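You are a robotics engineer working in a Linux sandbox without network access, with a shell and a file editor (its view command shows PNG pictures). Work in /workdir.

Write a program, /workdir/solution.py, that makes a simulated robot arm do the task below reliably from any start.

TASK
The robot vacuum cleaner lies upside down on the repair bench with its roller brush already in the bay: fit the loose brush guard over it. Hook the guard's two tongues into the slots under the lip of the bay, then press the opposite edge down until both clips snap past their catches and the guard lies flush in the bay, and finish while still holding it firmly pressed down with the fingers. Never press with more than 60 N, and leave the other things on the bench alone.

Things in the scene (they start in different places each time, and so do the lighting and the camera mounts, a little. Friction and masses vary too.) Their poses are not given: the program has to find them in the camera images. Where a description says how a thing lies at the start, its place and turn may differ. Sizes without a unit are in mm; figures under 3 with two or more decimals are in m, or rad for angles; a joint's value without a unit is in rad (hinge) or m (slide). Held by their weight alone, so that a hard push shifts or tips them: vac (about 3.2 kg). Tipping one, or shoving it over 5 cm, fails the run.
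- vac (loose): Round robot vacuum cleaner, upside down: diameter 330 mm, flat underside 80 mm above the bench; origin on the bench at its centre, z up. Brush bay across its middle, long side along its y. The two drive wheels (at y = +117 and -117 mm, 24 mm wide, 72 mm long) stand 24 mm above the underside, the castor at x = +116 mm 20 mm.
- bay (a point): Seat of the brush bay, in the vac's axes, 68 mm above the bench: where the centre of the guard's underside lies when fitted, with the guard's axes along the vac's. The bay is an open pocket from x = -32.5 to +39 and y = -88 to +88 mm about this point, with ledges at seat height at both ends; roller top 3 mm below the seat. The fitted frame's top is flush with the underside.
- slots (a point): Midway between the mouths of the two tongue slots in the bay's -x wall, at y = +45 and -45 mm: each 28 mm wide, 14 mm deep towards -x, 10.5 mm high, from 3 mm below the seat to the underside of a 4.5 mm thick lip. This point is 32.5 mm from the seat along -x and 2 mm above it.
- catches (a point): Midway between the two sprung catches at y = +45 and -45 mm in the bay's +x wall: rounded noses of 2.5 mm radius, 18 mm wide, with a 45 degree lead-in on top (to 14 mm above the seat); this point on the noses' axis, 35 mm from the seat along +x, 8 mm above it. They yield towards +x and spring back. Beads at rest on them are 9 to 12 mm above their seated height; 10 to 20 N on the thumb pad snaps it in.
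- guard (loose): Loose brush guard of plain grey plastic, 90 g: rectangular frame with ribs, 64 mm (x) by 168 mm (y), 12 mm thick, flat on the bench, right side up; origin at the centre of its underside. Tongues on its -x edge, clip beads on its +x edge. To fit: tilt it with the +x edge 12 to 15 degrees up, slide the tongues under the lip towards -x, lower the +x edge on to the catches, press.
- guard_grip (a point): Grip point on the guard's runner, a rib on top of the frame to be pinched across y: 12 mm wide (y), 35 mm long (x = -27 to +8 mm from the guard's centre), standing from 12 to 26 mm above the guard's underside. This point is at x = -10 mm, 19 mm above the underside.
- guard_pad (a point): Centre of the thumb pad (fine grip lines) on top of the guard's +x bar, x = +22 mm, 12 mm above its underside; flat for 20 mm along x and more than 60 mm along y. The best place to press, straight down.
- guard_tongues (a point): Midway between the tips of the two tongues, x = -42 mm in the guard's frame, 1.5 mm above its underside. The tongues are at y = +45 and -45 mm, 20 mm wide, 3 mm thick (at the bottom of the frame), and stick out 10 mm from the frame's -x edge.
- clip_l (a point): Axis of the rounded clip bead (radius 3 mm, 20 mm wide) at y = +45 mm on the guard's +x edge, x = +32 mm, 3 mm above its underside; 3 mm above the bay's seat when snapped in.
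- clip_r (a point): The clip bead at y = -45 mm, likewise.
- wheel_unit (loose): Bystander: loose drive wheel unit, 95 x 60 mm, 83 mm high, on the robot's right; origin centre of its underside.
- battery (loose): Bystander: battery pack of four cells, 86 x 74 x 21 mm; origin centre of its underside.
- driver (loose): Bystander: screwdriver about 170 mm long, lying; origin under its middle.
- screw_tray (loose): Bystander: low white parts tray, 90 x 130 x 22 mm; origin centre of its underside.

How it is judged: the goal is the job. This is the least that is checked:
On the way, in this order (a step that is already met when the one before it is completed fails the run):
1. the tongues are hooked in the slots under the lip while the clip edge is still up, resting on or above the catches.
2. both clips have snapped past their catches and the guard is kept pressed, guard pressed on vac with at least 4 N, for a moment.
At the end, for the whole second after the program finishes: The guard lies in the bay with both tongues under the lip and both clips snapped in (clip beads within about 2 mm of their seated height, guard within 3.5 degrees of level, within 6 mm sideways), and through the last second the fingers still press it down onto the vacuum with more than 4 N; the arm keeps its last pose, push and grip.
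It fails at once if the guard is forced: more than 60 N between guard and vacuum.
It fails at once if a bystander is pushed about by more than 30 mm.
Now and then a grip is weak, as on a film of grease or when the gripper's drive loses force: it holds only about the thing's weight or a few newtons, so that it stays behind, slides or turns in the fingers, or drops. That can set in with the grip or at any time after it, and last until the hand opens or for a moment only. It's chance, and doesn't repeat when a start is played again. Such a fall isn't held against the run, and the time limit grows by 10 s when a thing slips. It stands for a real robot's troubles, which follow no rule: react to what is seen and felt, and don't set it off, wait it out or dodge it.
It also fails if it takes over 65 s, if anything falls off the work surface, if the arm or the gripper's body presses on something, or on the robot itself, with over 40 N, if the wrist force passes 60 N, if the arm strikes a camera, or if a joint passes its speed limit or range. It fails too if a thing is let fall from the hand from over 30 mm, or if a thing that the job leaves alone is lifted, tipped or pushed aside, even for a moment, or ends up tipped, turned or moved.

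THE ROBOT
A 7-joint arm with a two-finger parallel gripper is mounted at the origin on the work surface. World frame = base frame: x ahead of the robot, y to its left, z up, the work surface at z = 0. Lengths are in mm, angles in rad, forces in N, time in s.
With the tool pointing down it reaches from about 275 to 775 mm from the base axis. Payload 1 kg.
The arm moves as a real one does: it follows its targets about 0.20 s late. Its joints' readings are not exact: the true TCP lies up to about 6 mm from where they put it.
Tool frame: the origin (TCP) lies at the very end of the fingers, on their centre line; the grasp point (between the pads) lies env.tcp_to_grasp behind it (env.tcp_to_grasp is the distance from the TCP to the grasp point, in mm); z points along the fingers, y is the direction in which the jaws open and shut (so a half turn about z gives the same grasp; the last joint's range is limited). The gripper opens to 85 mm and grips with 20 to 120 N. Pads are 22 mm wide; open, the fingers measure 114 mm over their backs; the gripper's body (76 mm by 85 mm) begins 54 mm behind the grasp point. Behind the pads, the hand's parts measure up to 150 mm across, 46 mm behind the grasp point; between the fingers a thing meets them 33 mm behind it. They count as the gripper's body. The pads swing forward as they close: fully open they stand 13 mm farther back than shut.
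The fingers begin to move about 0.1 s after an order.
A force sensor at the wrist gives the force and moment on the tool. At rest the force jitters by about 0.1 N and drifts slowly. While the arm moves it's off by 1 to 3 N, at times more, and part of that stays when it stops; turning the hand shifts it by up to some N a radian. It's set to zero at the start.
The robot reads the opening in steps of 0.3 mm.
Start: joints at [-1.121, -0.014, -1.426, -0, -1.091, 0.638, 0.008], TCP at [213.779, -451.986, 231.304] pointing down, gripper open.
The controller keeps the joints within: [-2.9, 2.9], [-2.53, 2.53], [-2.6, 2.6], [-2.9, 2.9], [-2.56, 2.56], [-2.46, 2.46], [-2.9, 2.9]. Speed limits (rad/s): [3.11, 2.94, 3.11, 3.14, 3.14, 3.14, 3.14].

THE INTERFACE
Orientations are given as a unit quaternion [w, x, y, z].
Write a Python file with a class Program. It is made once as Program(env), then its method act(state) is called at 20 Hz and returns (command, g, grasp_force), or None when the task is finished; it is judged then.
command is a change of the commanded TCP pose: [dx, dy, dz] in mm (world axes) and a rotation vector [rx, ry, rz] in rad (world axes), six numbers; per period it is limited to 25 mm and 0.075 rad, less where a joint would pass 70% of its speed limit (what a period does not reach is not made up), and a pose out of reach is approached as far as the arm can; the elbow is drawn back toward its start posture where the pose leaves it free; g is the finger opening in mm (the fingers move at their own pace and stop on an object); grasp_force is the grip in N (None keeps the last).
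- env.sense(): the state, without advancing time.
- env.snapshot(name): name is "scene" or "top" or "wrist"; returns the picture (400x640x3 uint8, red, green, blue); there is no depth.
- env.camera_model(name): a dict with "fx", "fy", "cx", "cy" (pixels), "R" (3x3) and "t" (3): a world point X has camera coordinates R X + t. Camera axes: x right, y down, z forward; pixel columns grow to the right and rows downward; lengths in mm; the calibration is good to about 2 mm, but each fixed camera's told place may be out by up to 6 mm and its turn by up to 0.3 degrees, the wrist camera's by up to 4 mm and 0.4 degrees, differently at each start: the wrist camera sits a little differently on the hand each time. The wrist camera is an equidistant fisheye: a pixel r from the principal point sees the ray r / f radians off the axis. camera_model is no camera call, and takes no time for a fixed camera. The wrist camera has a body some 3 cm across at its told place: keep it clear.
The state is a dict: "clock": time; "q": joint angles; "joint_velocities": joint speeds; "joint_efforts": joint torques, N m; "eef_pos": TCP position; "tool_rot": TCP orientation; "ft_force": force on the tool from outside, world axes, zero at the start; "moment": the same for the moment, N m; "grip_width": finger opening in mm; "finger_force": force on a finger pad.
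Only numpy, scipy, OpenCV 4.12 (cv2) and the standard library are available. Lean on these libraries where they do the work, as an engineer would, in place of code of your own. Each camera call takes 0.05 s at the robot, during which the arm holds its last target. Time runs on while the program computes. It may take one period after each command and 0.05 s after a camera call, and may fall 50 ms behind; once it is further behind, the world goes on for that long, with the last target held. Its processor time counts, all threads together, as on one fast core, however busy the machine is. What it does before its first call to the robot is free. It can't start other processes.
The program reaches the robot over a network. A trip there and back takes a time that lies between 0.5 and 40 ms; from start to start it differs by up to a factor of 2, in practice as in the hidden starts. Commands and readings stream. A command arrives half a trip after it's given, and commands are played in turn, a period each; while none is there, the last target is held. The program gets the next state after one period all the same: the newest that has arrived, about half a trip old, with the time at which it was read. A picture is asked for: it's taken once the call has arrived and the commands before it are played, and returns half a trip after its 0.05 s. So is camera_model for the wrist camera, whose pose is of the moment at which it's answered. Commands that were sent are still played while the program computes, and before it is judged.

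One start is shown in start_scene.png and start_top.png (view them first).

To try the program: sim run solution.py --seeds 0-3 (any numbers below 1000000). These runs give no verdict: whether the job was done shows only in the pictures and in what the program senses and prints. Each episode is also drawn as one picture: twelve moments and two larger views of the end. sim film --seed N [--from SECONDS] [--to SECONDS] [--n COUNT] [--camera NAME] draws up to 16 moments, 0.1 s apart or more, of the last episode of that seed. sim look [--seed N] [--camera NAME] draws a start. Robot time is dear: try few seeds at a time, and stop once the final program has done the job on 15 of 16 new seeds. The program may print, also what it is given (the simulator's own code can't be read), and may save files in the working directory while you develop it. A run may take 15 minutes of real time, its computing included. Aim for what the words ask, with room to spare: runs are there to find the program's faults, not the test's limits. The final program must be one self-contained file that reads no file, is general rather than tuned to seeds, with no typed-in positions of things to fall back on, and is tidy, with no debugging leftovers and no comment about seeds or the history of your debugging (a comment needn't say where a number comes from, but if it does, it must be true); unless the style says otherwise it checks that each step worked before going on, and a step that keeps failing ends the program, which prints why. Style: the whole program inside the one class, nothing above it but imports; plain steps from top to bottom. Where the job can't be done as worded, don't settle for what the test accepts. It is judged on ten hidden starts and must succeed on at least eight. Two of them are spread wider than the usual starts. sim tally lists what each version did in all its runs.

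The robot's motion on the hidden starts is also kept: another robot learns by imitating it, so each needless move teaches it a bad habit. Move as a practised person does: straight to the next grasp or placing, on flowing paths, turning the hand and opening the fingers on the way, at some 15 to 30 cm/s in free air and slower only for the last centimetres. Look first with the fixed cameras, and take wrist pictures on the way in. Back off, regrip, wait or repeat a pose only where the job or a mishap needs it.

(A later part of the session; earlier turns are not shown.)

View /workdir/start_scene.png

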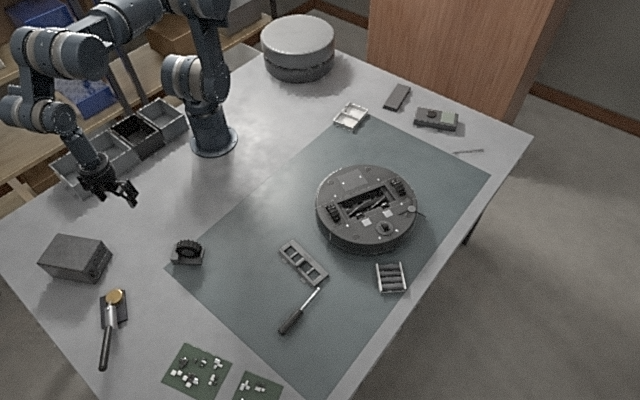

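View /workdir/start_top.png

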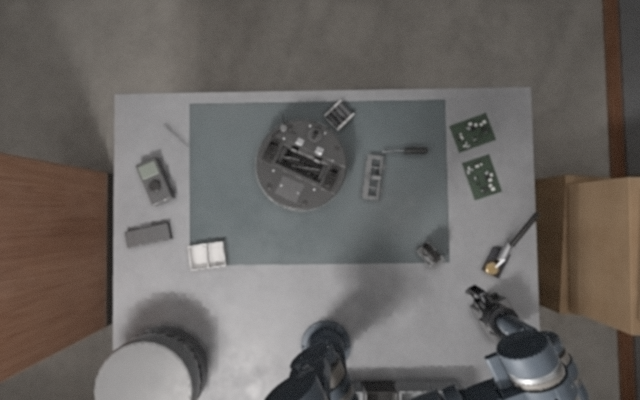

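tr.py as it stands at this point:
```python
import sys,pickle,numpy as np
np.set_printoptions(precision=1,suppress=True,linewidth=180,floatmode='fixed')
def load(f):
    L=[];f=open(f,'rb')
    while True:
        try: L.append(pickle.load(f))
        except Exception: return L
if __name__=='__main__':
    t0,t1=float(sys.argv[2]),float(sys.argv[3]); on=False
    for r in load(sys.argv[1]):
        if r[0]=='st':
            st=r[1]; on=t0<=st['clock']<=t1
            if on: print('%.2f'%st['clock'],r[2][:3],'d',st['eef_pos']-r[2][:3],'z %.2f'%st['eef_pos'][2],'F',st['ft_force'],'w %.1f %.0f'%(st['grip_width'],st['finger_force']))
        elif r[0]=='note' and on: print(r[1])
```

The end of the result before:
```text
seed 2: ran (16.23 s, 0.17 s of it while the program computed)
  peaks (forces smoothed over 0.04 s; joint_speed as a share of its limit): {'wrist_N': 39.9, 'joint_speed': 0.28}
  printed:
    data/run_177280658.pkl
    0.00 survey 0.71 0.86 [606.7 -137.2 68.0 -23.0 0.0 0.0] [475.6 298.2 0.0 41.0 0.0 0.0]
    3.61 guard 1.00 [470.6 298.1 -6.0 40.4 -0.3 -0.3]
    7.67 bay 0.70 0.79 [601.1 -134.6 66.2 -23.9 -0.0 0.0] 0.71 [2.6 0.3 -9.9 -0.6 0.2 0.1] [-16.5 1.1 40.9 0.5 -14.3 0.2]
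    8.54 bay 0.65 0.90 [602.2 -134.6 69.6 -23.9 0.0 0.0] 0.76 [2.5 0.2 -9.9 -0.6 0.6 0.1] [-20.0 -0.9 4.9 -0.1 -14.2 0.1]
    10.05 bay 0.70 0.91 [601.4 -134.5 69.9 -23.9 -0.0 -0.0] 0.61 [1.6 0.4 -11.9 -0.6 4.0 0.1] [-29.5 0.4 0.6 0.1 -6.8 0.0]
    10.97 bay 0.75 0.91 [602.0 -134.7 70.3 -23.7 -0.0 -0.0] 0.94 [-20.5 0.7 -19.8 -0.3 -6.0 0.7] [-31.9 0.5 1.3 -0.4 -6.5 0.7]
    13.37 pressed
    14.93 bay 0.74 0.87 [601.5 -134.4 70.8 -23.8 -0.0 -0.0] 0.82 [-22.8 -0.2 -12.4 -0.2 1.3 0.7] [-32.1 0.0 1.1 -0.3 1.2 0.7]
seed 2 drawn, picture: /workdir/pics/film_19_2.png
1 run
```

View /workdir/pics/film_19_2.png

```bash
cd /workdir; python3 tr.py data/run_177280658.pkl 3.2 5.3;  python3 tr.py data/run_177280658.pkl 7.2 15
```

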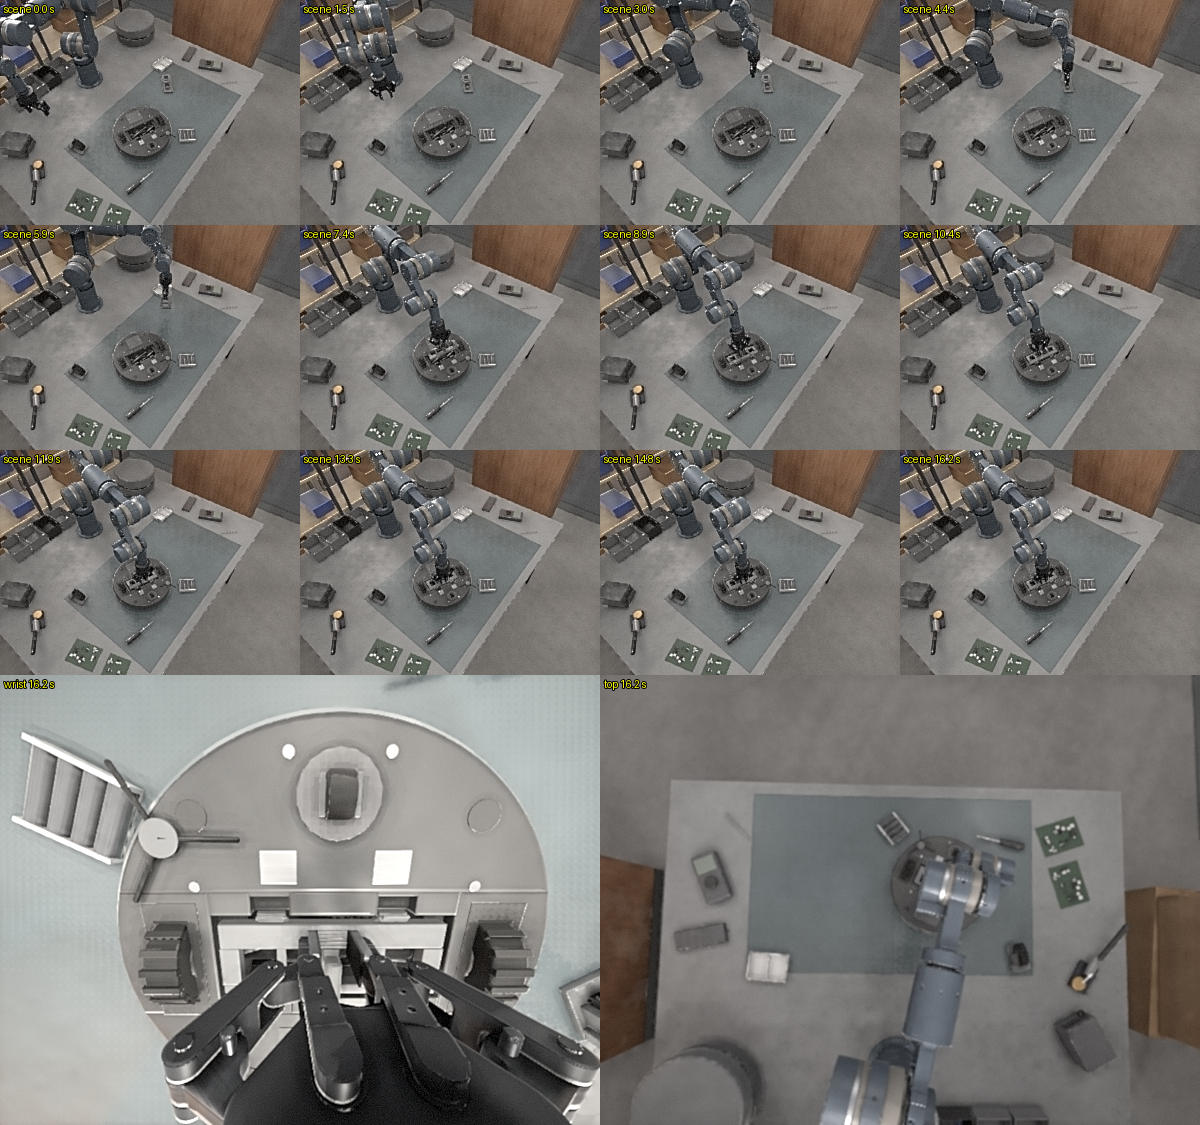

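```text
3.24 [471.2 293.3  98.7] d [-13.8 -39.7  38.0] z 136.69 F [-0.3  1.1  0.1] w 40.1 0
3.29 [471.7 294.6  89.6] d [-10.3 -30.2  42.7] z 132.31 F [-0.1  1.5  0.1] w 40.1 0
3.34 [471.8 294.9  81.6] d [ -7.2 -21.4  45.0] z 126.61 F [0.6 2.1 1.2] w 40.1 0
3.39 [471.8 294.9  75.2] d [ -5.3 -14.5  44.4] z 119.62 F [-0.3  2.1  1.0] w 40.1 0
3.44 [471.8 294.9  70.6] d [-4.6 -9.8 41.0] z 111.58 F [-1.2  2.3  0.7] w 40.1 0
3.49 [471.8 294.9  67.7] d [-3.4 -6.2 35.9] z 103.60 F [-1.6  1.7 -0.1] w 40.1 0
3.61 guard 1.00 [470.6 298.1 -6.0 40.4 -0.3 -0.3]
3.54 [471.8 294.9  66.1] d [-1.2 -3.1 30.7] z 96.74 F [0.2 2.4 0.3] w 40.1 0
3.66 [471.7 294.9  64.7] d [ 0.6 -0.9 16.8] z 81.50 F [-1.0  1.4 -0.7] w 40.1 0
3.71 [471.5 294.9  62.5] d [ 0.3 -1.2 13.9] z 76.42 F [-1.0  1.4 -0.4] w 40.1 0
3.76 [471.2 294.9  59.0] d [ 0.3 -1.3 13.8] z 72.87 F [-1.4  1.7 -0.1] w 40.1 0
3.81 [470.7 294.9  54.2] d [ 0.9 -1.1 16.3] z 70.50 F [-1.1  2.0  0.3] w 40.1 0
3.86 [470.2 294.9  48.2] d [ 1.8 -0.7 20.5] z 68.71 F [-0.8  1.5  0.8] w 40.1 0
3.91 [469.6 294.9  41.5] d [ 2.8 -0.3 25.3] z 66.80 F [-0.8  2.0  0.8] w 40.1 0
3.96 [469.0 294.9  34.5] d [ 3.6  0.1 29.7] z 64.15 F [-0.7  1.7  0.6] w 40.1 0
4.01 [468.3 294.9  27.7] d [ 4.0  0.4 32.6] z 60.38 F [-0.1  2.0  0.3] w 40.1 0
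4.06 [467.8 294.9  21.8] d [ 4.0  0.6 33.6] z 55.37 F [ 0.1  1.6 -0.0] w 40.1 0
4.11 [467.4 294.9  16.9] d [ 3.6  0.6 32.4] z 49.32 F [-0.9  1.5  0.6] w 40.1 0
4.16 [467.0 294.9  13.4] d [ 2.8  0.5 29.2] z 42.58 F [-1.8  1.8  0.5] w 40.1 0
4.21 [466.8 294.9  11.3] d [ 1.9  0.4 24.4] z 35.68 F [-1.1  2.2  0.2] w 40.1 0
4.26 [466.7 294.9  10.2] d [ 0.9  0.2 18.9] z 29.11 F [-0.0  1.6 -0.1] w 40.1 0
4.31 [466.7 294.9  10.0] d [ 0.1 -0.2 13.4] z 23.34 F [-0.6  1.6 -0.3] w 40.1 0
4.36 [466.7 294.9  10.0] d [-0.4 -0.6  8.7] z 18.66 F [-1.2  1.5 -0.4] w 40.1 0
4.41 [466.7 294.9  10.0] d [-0.7 -0.7  5.3] z 15.27 F [-0.9  1.7 -0.3] w 40.1 0
4.46 [466.7 294.9  10.0] d [-0.7 -0.6  3.2] z 13.12 F [-0.9  2.1  0.1] w 40.1 0
4.51 [466.7 294.9  10.0] d [-0.5 -0.5  2.0] z 11.99 F [-1.2  2.0  0.1] w 40.1 0
4.56 [466.7 294.9  10.0] d [-0.2 -0.3  1.6] z 11.55 F [-0.7  1.9  0.3] w 40.1 0
4.61 [466.7 294.9  10.0] d [ 0.2 -0.1  1.5] z 11.48 F [-0.7  1.6  0.4] w 36.4 0
4.66 [466.7 294.9  10.0] d [ 0.5 -0.0  1.5] z 11.51 F [-0.7  1.7  0.3] w 29.1 0
4.71 [466.7 294.9  10.0] d [0.6 0.0 1.5] z 11.50 F [-0.8  1.6  0.4] w 21.7 0
4.76 [466.7 294.9  10.0] d [0.7 0.1 1.5] z 11.51 F [-0.7  1.6  0.2] w 14.1 0
4.81 [466.7 294.9  10.3] d [0.9 0.2 1.4] z 11.68 F [-2.9  0.9 16.3] w 10.5 64
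4.86 [466.7 294.9  11.6] d [0.9 0.2 0.1] z 11.68 F [-2.8  0.3 16.6] w 10.5 64
4.91 [466.7 294.9  14.5] d [ 0.9  0.2 -2.8] z 11.67 F [-3.0  0.4 16.6] w 10.5 64
4.96 [466.7 294.9  19.2] d [ 0.9  0.2 -7.6] z 11.68 F [-3.0  0.3 16.6] w 10.5 64
5.01 [466.7 294.9  26.1] d [  0.9   0.2 -14.5] z 11.67 F [-3.0  0.2 16.7] w 10.5 64
5.06 [466.7 294.9  35.2] d [  0.9   0.2 -23.5] z 11.68 F [-3.0  0.4 16.7] w 10.5 64
5.11 [466.7 294.9  46.1] d [  0.9   0.2 -34.4] z 11.70 F [-0.1  2.0  9.2] w 10.5 63
5.16 [466.7 294.9  58.6] d [ -0.0  -0.4 -46.4] z 12.21 F [-0.0  1.9 -1.0] w 10.5 62
5.21 [466.7 294.9  72.1] d [ -2.6  -2.1 -57.6] z 14.50 F [-1.2  1.1 -3.0] w 10.5 62
5.26 [466.7 294.9  85.9] d [ -4.5  -3.3 -65.7] z 20.22 F [-1.1  1.2 -2.6] w 10.5 62
7.21 [ 609.5 -138.1  135.3] d [-12.0  29.8  16.9] z 152.12 F [ 0.2  0.5 -0.2] w 10.5 62
7.26 [ 609.6 -138.4  131.0] d [-8.4 21.0 19.9] z 150.91 F [ 0.1 -0.1 -0.1] w 10.5 62
7.31 [ 609.6 -138.4  127.0] d [-5.4 13.9 21.6] z 148.61 F [ 0.3 -0.0 -0.2] w 10.5 62
7.36 [ 609.6 -138.4  123.5] d [-3.4  8.7 21.7] z 145.23 F [ 0.1  0.7 -0.2] w 10.5 62
7.41 [ 609.6 -138.4  120.9] d [-2.0  5.4 20.6] z 141.54 F [-0.3 -0.0 -0.9] w 10.5 62
7.46 [ 609.6 -138.4  119.3] d [-0.2  3.2 19.4] z 138.65 F [-0.0  0.4 -0.8] w 10.5 62
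7.51 [ 609.6 -138.4  118.5] d [ 1.4  1.8 17.3] z 135.79 F [ 0.6  0.5 -0.8] w 10.5 62
7.56 [ 609.6 -138.4  118.3] d [ 2.0  1.2 14.0] z 132.29 F [ 0.4  0.5 -0.3] w 10.5 62
7.67 bay 0.70 0.79 [601.1 -134.6 66.2 -23.9 -0.0 0.0] 0.71 [2.6 0.3 -9.9 -0.6 0.2 0.1] [-16.5 1.1 40.9 0.5 -14.3 0.2]
7.61 [ 609.5 -138.4  117.9] d [ 1.6  0.9 10.5] z 128.42 F [ 0.4  0.5 -0.3] w 10.5 62
7.72 [ 609.2 -138.3  116.5] d [0.4 0.6 5.1] z 121.60 F [-0.1  0.5 -1.8] w 10.5 62
7.78 [ 608.7 -138.1  114.1] d [0.7 0.3 6.3] z 120.35 F [-0.2  1.2 -1.3] w 10.5 62
7.83 [ 608.1 -137.9  110.8] d [ 1.5 -0.1  9.1] z 119.85 F [-0.3  0.8 -0.9] w 10.5 62
7.88 [ 607.6 -137.8  107.2] d [ 2.3 -0.5 12.4] z 119.58 F [-0.1  0.7 -0.7] w 10.5 62
7.92 [ 607.4 -137.7  103.7] d [ 2.8 -1.0 15.2] z 118.95 F [-0.0  0.7 -0.4] w 10.5 62
7.97 [ 607.3 -137.7  100.6] d [ 2.8 -1.4 17.0] z 117.52 F [-0.0  0.7 -0.2] w 10.5 62
8.03 [ 607.3 -137.7   97.7] d [ 2.3 -1.9 17.5] z 115.20 F [ 0.1  0.7 -0.1] w 10.5 62
8.07 [ 607.3 -137.7   95.1] d [ 1.4 -2.4 16.9] z 112.01 F [-0.4  1.1  0.2] w 10.5 62
8.12 [ 607.3 -137.7   93.0] d [ 0.4 -2.6 15.3] z 108.35 F [-0.0  0.8 -0.0] w 10.5 62
8.18 [ 607.3 -137.7   91.5] d [-0.2 -2.4 13.2] z 104.70 F [-0.2  0.5 -0.9] w 10.5 62
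8.22 [ 607.3 -137.7   90.6] d [-0.6 -2.0 10.7] z 101.34 F [-0.4  0.4 -1.0] w 10.5 62
8.28 [ 607.3 -137.7   90.2] d [-0.6 -1.6  8.3] z 98.44 F [-0.3  0.6 -0.9] w 10.5 62
8.32 [ 607.3 -137.7   90.1] d [-0.5 -1.2  6.0] z 96.04 F [ 0.1  0.8 -1.1] w 10.5 62
8.38 [ 607.3 -137.7   90.1] d [-0.4 -1.0  4.1] z 94.13 F [-0.2  0.8 -1.1] w 10.5 62
8.43 [ 607.3 -137.7   90.1] d [-0.3 -0.8  2.7] z 92.74 F [ 0.5  0.5 -0.9] w 10.5 62
8.54 bay 0.65 0.90 [602.2 -134.6 69.6 -23.9 0.0 0.0] 0.76 [2.5 0.2 -9.9 -0.6 0.6 0.1] [-20.0 -0.9 4.9 -0.1 -14.2 0.1]
8.47 [ 607.3 -137.7   90.0] d [-0.3 -0.6  1.8] z 91.83 F [ 0.6  0.5 -0.8] w 10.5 62
8.59 [ 607.4 -137.7   89.8] d [-0.0 -0.5  1.3] z 91.14 F [ 0.2  0.5 -1.1] w 10.5 62
8.64 [ 607.5 -137.7   89.5] d [-0.0 -0.5  1.6] z 91.13 F [ 0.2  0.3 -0.9] w 10.5 62
8.69 [ 607.8 -137.7   89.0] d [-0.2 -0.4  2.1] z 91.13 F [-0.0  0.4 -0.9] w 10.5 62
8.74 [ 608.0 -137.7   88.5] d [-0.3 -0.4  2.6] z 91.09 F [ 0.2  0.5 -0.8] w 11.5 14
8.79 [ 608.2 -137.6   88.0] d [-0.3 -0.4  3.0] z 91.00 F [ 0.3  0.4 -0.5] w 11.8 12
8.84 [ 608.1 -137.5   87.7] d [-0.2 -0.5  3.2] z 90.82 F [-0.1  0.4  0.0] w 11.8 12
8.89 [ 607.8 -137.4   87.5] d [ 0.3 -0.8  3.1] z 90.58 F [-0.1  0.7 -0.1] w 11.8 12
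8.94 [ 607.1 -137.1   87.4] d [ 1.1 -1.0  2.7] z 90.10 F [ 0.0  0.7 -0.3] w 11.8 12
8.99 [ 606.2 -136.6   87.4] d [ 2.1 -1.4  2.0] z 89.45 F [-0.2  0.7 -0.0] w 11.8 12
9.04 [ 605.0 -136.1   87.4] d [ 3.2 -1.9  1.4] z 88.87 F [-0.4 -0.1  1.4] w 11.8 12
9.09 [ 603.7 -135.5   87.4] d [ 4.3 -2.4  0.8] z 88.23 F [-0.1 -0.1  1.6] w 11.8 12
9.14 [ 602.4 -134.9   87.4] d [ 5.2 -2.8 -0.1] z 87.31 F [ 0.1 -0.7  1.5] w 11.8 12
9.19 [ 601.2 -134.4   87.4] d [ 5.6 -3.0 -1.4] z 86.03 F [ 0.2 -0.4  1.3] w 11.8 12
9.24 [ 600.2 -134.0   87.4] d [ 5.7 -2.9 -2.6] z 84.82 F [ 0.4 -0.2  0.8] w 11.8 12
9.29 [ 599.6 -133.7   87.4] d [ 5.7 -2.7 -2.9] z 84.46 F [ 0.8 -0.2  0.8] w 11.8 11
9.34 [ 599.2 -133.5   87.3] d [ 5.1 -2.3 -2.5] z 84.74 F [1.0 0.7 0.5] w 11.8 10
9.39 [ 599.0 -133.4   87.0] d [ 3.6 -1.6 -1.9] z 85.15 F [-0.0  0.6 -0.5] w 11.8 9
9.44 [ 599.0 -133.4   86.6] d [ 2.2 -1.1 -1.0] z 85.68 F [-0.1  0.7 -0.4] w 11.8 9
9.49 [ 599.0 -133.5   86.1] d [ 1.3 -0.7  0.1] z 86.28 F [-0.5  0.7 -0.6] w 11.8 9
9.54 [ 599.0 -133.5   85.7] d [ 1.0 -0.7  0.9] z 86.61 F [ 1.0  0.3 -0.2] w 11.8 11
9.59 [ 599.1 -133.5   85.3] d [ 0.3 -0.6  1.5] z 86.75 F [ 1.1  0.7 -0.5] w 11.8 11
9.64 [ 599.1 -133.5   85.0] d [-0.9 -0.3  2.3] z 87.29 F [ 1.0  0.6 -0.3] w 11.8 11
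9.69 [ 599.1 -133.5   84.9] d [-1.0  0.2  3.1] z 87.94 F [ 0.2  0.2 -0.9] w 11.8 11
9.74 [ 599.1 -133.5   84.9] d [-0.4  0.6  3.5] z 88.32 F [-0.4  1.0 -0.3] w 11.8 11
9.79 [ 599.1 -133.5   84.9] d [0.6 0.6 3.4] z 88.30 F [-0.8  0.8 -0.1] w 11.8 11
9.84 [ 599.1 -133.5   84.9] d [1.5 0.1 3.1] z 87.91 F [-0.6  1.1  0.8] w 11.8 12
9.89 [ 599.1 -133.5   84.9] d [ 1.9 -0.2  2.4] z 87.28 F [-0.1  1.4  0.5] w 11.8 12
9.94 [ 599.1 -133.5   84.9] d [ 1.8 -0.4  1.7] z 86.58 F [0.1 1.1 0.9] w 11.8 12
10.05 bay 0.70 0.91 [601.4 -134.5 69.9 -23.9 -0.0 -0.0] 0.61 [1.6 0.4 -11.9 -0.6 4.0 0.1] [-29.5 0.4 0.6 0.1 -6.8 0.0]
9.99 [ 599.1 -133.5   84.9] d [ 1.4 -0.5  1.1] z 85.98 F [0.5 1.3 1.4] w 11.8 13
10.10 [ 599.1 -133.5   84.9] d [ 0.7 -0.3  0.7] z 85.51 F [1.6 1.3 0.2] w 11.8 13
10.15 [ 599.1 -133.5   84.9] d [ 0.4 -0.2  0.6] z 85.50 F [ 1.6  1.4 -0.2] w 11.8 13
10.20 [ 599.3 -133.6   84.9] d [-0.2 -0.1  0.5] z 85.44 F [-0.0  0.5  0.2] w 15.2 0
10.25 [ 600.0 -133.9   85.3] d [-1.4  0.1  0.0] z 85.32 F [-0.1  0.4 -0.0] w 21.5 0
10.30 [ 601.4 -134.5   86.0] d [-2.8  0.7 -0.7] z 85.33 F [ 0.2  0.5 -0.0] w 22.0 0
10.35 [ 603.7 -135.5   87.1] d [-5.0  1.5 -1.7] z 85.36 F [ 0.0  0.7 -0.1] w 22.0 0
10.40 [ 606.7 -136.7   88.5] d [-8.1  2.8 -3.1] z 85.41 F [-0.3  0.7 -0.0] w 22.0 0
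10.45 [ 610.3 -138.2   90.3] d [-11.5   4.4  -4.7] z 85.57 F [-0.3  0.8 -0.2] w 22.0 0
10.50 [ 613.8 -139.7   92.0] d [-14.5   5.7  -6.0] z 86.01 F [-0.7  0.9 -0.1] w 22.0 0
10.55 [ 616.8 -141.0   93.4] d [-16.2   6.4  -6.6] z 86.85 F [-0.4  1.1 -0.2] w 22.0 0
10.60 [ 619.1 -142.0   94.5] d [-16.4   6.5  -6.5] z 88.07 F [-0.6  1.0 -0.1] w 22.0 0
10.65 [ 620.6 -142.6   95.2] d [-15.1   6.0  -5.6] z 89.62 F [ 0.3  1.3 -0.3] w 22.0 0
10.70 [ 621.3 -142.9   95.6] d [-12.4   4.8  -4.3] z 91.32 F [0.5 1.7 0.1] w 22.0 0
10.75 [ 621.5 -143.0   95.7] d [-9.1  3.4 -2.8] z 92.88 F [0.6 0.7 0.1] w 22.0 0
10.80 [ 621.5 -143.0   95.7] d [-6.0  2.0 -1.6] z 94.07 F [0.3 0.4 0.6] w 22.0 0
10.85 [ 621.5 -143.0   95.7] d [-3.7  0.8 -0.9] z 94.77 F [0.2 0.1 0.3] w 22.0 0
10.97 bay 0.75 0.91 [602.0 -134.7 70.3 -23.7 -0.0 -0.0] 0.94 [-20.5 0.7 -19.8 -0.3 -6.0 0.7] [-31.9 0.5 1.3 -0.4 -6.5 0.7]
10.90 [ 621.5 -143.0   95.3] d [-2.1  0.1 -0.2] z 95.10 F [0.7 0.3 0.5] w 22.0 0
11.02 [ 621.5 -143.0   94.9] d [-1.0 -0.4  0.3] z 95.14 F [0.2 0.3 0.0] w 22.0 0
11.07 [ 621.5 -143.0   94.5] d [-1.3 -0.2  0.7] z 95.16 F [-0.0  0.4  0.0] w 22.0 0
11.12 [ 621.5 -143.0   94.1] d [-1.5  0.0  1.3] z 95.32 F [-0.1  0.8  0.1] w 22.0 0
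11.17 [ 621.5 -143.0   93.7] d [-1.4  0.1  1.9] z 95.53 F [0.0 0.8 0.1] w 22.0 0
11.22 [ 621.5 -143.0   93.3] d [-1.1  0.1  2.4] z 95.68 F [0.1 0.8 0.3] w 22.0 0
11.27 [ 621.5 -143.0   92.9] d [-0.8  0.1  2.8] z 95.66 F [0.2 0.7 0.2] w 22.0 0
11.32 [ 621.5 -143.0   92.5] d [-0.6  0.0  3.0] z 95.46 F [0.0 0.6 0.4] w 22.0 0
11.37 [ 621.5 -143.0   92.1] d [-0.5  0.0  3.0] z 95.09 F [0.0 0.5 0.2] w 22.0 0
11.42 [ 621.5 -143.0   91.7] d [-0.5  0.0  3.0] z 94.63 F [0.2 0.7 0.3] w 22.0 0
11.47 [ 621.5 -143.0   91.3] d [-0.5  0.1  2.9] z 94.20 F [-0.0  0.5  0.1] w 22.0 0
11.52 [ 621.5 -143.0   90.9] d [-0.5  0.0  2.9] z 93.81 F [ 0.2  0.6 -0.1] w 22.0 0
11.57 [ 621.5 -143.0   90.5] d [-0.5 -0.1  3.0] z 93.49 F [-0.1  0.5 -0.1] w 22.0 0
11.62 [ 621.5 -143.0   90.1] d [-0.5 -0.2  3.2] z 93.22 F [ 0.1  0.8 -0.1] w 22.0 0
11.67 [ 621.5 -143.0   89.7] d [-0.4 -0.2  3.3] z 92.97 F [ 0.1  0.6 -0.1] w 22.0 0
11.72 [ 621.5 -143.0   89.3] d [-0.3 -0.3  3.5] z 92.73 F [0.2 0.7 0.2] w 22.0 0
11.77 [ 621.5 -143.0   88.9] d [ 0.2 -0.4  3.7] z 92.52 F [0.3 0.8 0.3] w 22.0 0
11.82 [ 621.5 -143.0   88.5] d [ 0.4 -0.5  3.9] z 92.32 F [-0.6  0.8  1.5] w 22.0 1
11.87 [ 621.5 -143.0   88.1] d [ 0.4 -0.5  4.1] z 92.16 F [-1.2  1.2  3.3] w 22.0 2
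11.92 [ 621.5 -143.0   87.7] d [ 0.5 -0.5  4.4] z 92.05 F [-2.6  1.5  5.1] w 22.0 3
11.97 [ 621.5 -143.0   87.3] d [ 0.5 -0.5  4.7] z 91.96 F [-3.7  1.8  6.7] w 22.0 3
12.02 [ 621.5 -143.0   86.9] d [ 0.5 -0.5  5.0] z 91.87 F [-4.3  1.9  8.0] w 22.0 4
12.07 [ 621.5 -143.0   86.5] d [ 0.5 -0.5  5.3] z 91.79 F [-4.8  2.0  9.5] w 22.0 5
12.12 [ 621.5 -143.0   86.1] d [ 0.5 -0.5  5.6] z 91.71 F [-5.3  2.3 10.8] w 22.0 6
12.17 [ 621.5 -143.0   85.7] d [ 0.6 -0.5  5.9] z 91.62 F [-5.7  2.5 10.8] w 22.0 6
12.22 [ 621.5 -143.0   85.3] d [ 0.6 -0.5  6.2] z 91.45 F [-5.5  2.0 10.9] w 22.0 6
12.27 [ 621.5 -143.0   84.9] d [ 0.7 -0.5  6.2] z 91.05 F [-5.3  1.5  9.7] w 22.0 5
12.32 [ 621.5 -143.0   84.5] d [ 0.8 -0.6  6.0] z 90.52 F [-4.8  1.1  8.2] w 22.0 4
12.37 [ 621.5 -143.0   84.1] d [ 0.9 -0.6  5.8] z 89.88 F [-4.1  0.7  6.0] w 22.0 3
12.42 [ 621.5 -143.0   83.7] d [ 1.0 -0.6  5.5] z 89.18 F [-3.2 -0.1  3.9] w 22.0 2
12.47 [ 621.5 -143.0   83.3] d [ 1.3 -0.7  5.2] z 88.44 F [-1.9 -0.0  1.9] w 22.0 1
12.52 [ 621.5 -143.0   82.9] d [ 1.9 -0.8  4.7] z 87.60 F [ 0.7  0.2 -0.1] w 22.0 0
12.57 [ 621.5 -143.0   82.5] d [ 1.9 -0.8  4.2] z 86.65 F [ 0.5  0.5 -0.1] w 22.0 0
12.62 [ 621.5 -143.0   82.1] d [ 1.3 -0.7  3.7] z 85.73 F [0.1 0.3 0.1] w 22.0 0
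12.67 [ 621.5 -143.0   81.7] d [ 0.9 -0.6  3.3] z 84.92 F [-0.0  0.4  0.2] w 22.0 0
12.72 [ 621.5 -143.0   81.3] d [ 0.6 -0.5  3.0] z 84.27 F [0.2 0.5 0.4] w 22.0 0
12.77 [ 621.5 -143.0   80.9] d [ 0.6 -0.5  3.1] z 84.01 F [-1.6  1.6  9.2] w 22.0 5
12.82 [ 621.5 -143.0   80.5] d [ 0.6 -0.5  3.5] z 84.01 F [-1.9  1.6  9.2] w 22.0 5
12.87 [ 621.5 -143.0   80.1] d [ 0.6 -0.5  4.0] z 84.02 F [-2.0  1.7  9.3] w 22.0 4
12.92 [ 621.5 -143.0   79.7] d [ 0.6 -0.5  4.3] z 84.01 F [-2.7  1.8  9.8] w 22.0 5
12.97 [ 621.5 -143.0   79.3] d [ 0.6 -0.5  4.7] z 83.96 F [-3.2  2.0 14.1] w 22.0 7
13.02 [ 621.5 -143.0   78.9] d [ 0.6 -0.5  5.1] z 83.94 F [-3.9  2.1 16.2] w 22.0 8
13.07 [ 621.5 -143.0   78.5] d [ 0.7 -0.5  5.5] z 83.93 F [-4.3  2.3 17.4] w 22.0 9
13.12 [ 621.5 -143.0   78.1] d [ 0.7 -0.5  5.8] z 83.90 F [-4.9  2.5 19.7] w 22.0 10
13.17 [ 621.5 -143.0   77.7] d [ 0.7 -0.5  6.2] z 83.89 F [-6.0  2.7 22.6] w 22.0 11
13.22 [ 621.5 -143.0   77.3] d [ 0.7 -0.5  6.6] z 83.87 F [-6.5  2.8 24.4] w 22.0 12
13.27 [ 621.5 -143.0   76.9] d [ 0.7 -0.5  7.0] z 83.86 F [-7.0  3.1 26.5] w 22.0 13
13.32 [ 621.5 -143.0   76.5] d [ 0.7 -0.5  7.4] z 83.84 F [-7.5  3.2 28.7] w 22.0 14
13.37 pressed
13.37 [ 621.5 -143.0   76.5] d [ 0.7 -0.5  7.3] z 83.82 F [-8.7  3.4 30.8] w 22.0 15
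13.42 [ 621.5 -143.0   76.5] d [ 0.7 -0.5  7.3] z 83.79 F [-9.3  3.4 33.1] w 22.0 16
13.47 [ 621.5 -143.0   76.5] d [ 0.7 -0.5  7.3] z 83.78 F [-9.8  3.6 34.9] w 22.0 17
13.52 [ 621.5 -143.0   76.5] d [ 0.7 -0.5  7.3] z 83.76 F [-10.1   3.7  36.1] w 22.0 18
13.57 [ 621.5 -143.0   76.5] d [ 0.7 -0.5  7.3] z 83.77 F [-10.5   3.9  36.7] w 22.0 18
13.62 [ 621.5 -143.0   76.5] d [ 0.7 -0.5  7.3] z 83.76 F [-10.4   3.8  37.1] w 22.0 18
13.67 [ 621.5 -143.0   76.5] d [ 0.7 -0.5  7.3] z 83.76 F [-10.4   3.8  37.2] w 22.0 18
13.72 [ 621.5 -143.0   76.5] d [ 0.7 -0.5  7.3] z 83.75 F [-10.3   3.7  37.3] w 22.0 18
13.77 [ 621.5 -143.0   76.5] d [ 0.8 -0.5  7.3] z 83.75 F [-11.0   4.0  37.6] w 22.0 19
13.82 [ 621.5 -143.0   76.5] d [ 0.8 -0.5  7.3] z 83.76 F [-11.0   3.9  37.9] w 22.0 19
13.87 [ 621.5 -143.0   76.5] d [ 0.8 -0.5  7.3] z 83.76 F [-10.9   4.0  37.8] w 22.0 19
13.92 [ 621.5 -143.0   76.5] d [ 0.8 -0.5  7.3] z 83.75 F [-11.0   4.0  37.8] w 22.0 19
13.97 [ 621.5 -143.0   76.5] d [ 0.8 -0.5  7.3] z 83.75 F [-11.0   4.0  37.9] w 22.0 19
14.02 [ 621.5 -143.0   76.5] d [ 0.8 -0.5  7.3] z 83.75 F [-11.1   3.9  37.8] w 22.0 19
14.07 [ 621.5 -143.0   76.5] d [ 0.7 -0.5  7.3] z 83.74 F [-11.0   3.9  37.8] w 22.0 19
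14.12 [ 621.5 -143.0   76.5] d [ 0.8 -0.5  7.3] z 83.75 F [-11.1   4.0  37.7] w 22.0 19
14.17 [ 621.5 -143.0   76.5] d [ 0.8 -0.5  7.3] z 83.75 F [-11.0   3.9  37.8] w 22.0 19
14.22 [ 621.5 -143.0   76.5] d [ 0.8 -0.5  7.3] z 83.76 F [-11.0   4.0  37.8] w 22.0 19
14.27 [ 621.5 -143.0   76.5] d [ 0.8 -0.5  7.3] z 83.76 F [-11.1   4.0  37.8] w 22.0 19
14.32 [ 621.5 -143.0   76.5] d [ 0.7 -0.5  7.3] z 83.75 F [-11.0   4.1  37.9] w 22.0 19
14.37 [ 621.5 -143.0   76.5] d [ 0.8 -0.5  7.3] z 83.75 F [-11.0   4.1  37.7] w 22.0 19
14.42 [ 621.5 -143.0   76.5] d [ 0.8 -0.5  7.3] z 83.75 F [-10.9   4.0  37.7] w 22.0 19
14.47 [ 621.5 -143.0   76.5] d [ 0.8 -0.5  7.3] z 83.75 F [-11.1   4.1  37.9] w 22.0 19
14.52 [ 621.5 -143.0   76.5] d [ 0.8 -0.5  7.3] z 83.76 F [-11.0   4.0  37.7] w 22.0 19
14.57 [ 621.5 -143.0   76.5] d [ 0.8 -0.5  7.3] z 83.75 F [-10.9   4.0  37.8] w 22.0 19
14.62 [ 621.5 -143.0   76.5] d [ 0.8 -0.5  7.3] z 83.75 F [-11.1   4.0  37.9] w 22.0 19
14.67 [ 621.5 -143.0   76.5] d [ 0.8 -0.5  7.3] z 83.76 F [-10.9   4.2  37.9] w 22.0 19
14.72 [ 621.5 -143.0   76.5] d [ 0.7 -0.5  7.3] z 83.75 F [-10.9   4.0  37.8] w 22.0 19
14.77 [ 621.5 -143.0   76.5] d [ 0.8 -0.5  7.3] z 83.76 F [-11.0   3.9  37.8] w 22.0 19
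14.82 [ 621.5 -143.0   76.5] d [ 0.8 -0.5  7.3] z 83.75 F [-11.0   3.9  37.8] w 22.0 19
14.93 bay 0.74 0.87 [601.5 -134.4 70.8 -23.8 -0.0 -0.0] 0.82 [-22.8 -0.2 -12.4 -0.2 1.3 0.7] [-32.1 0.0 1.1 -0.3 1.2 0.7]
14.87 [ 621.5 -143.0   76.5] d [ 0.7 -0.5  7.3] z 83.74 F [-11.0   4.0  37.8] w 22.0 19
```

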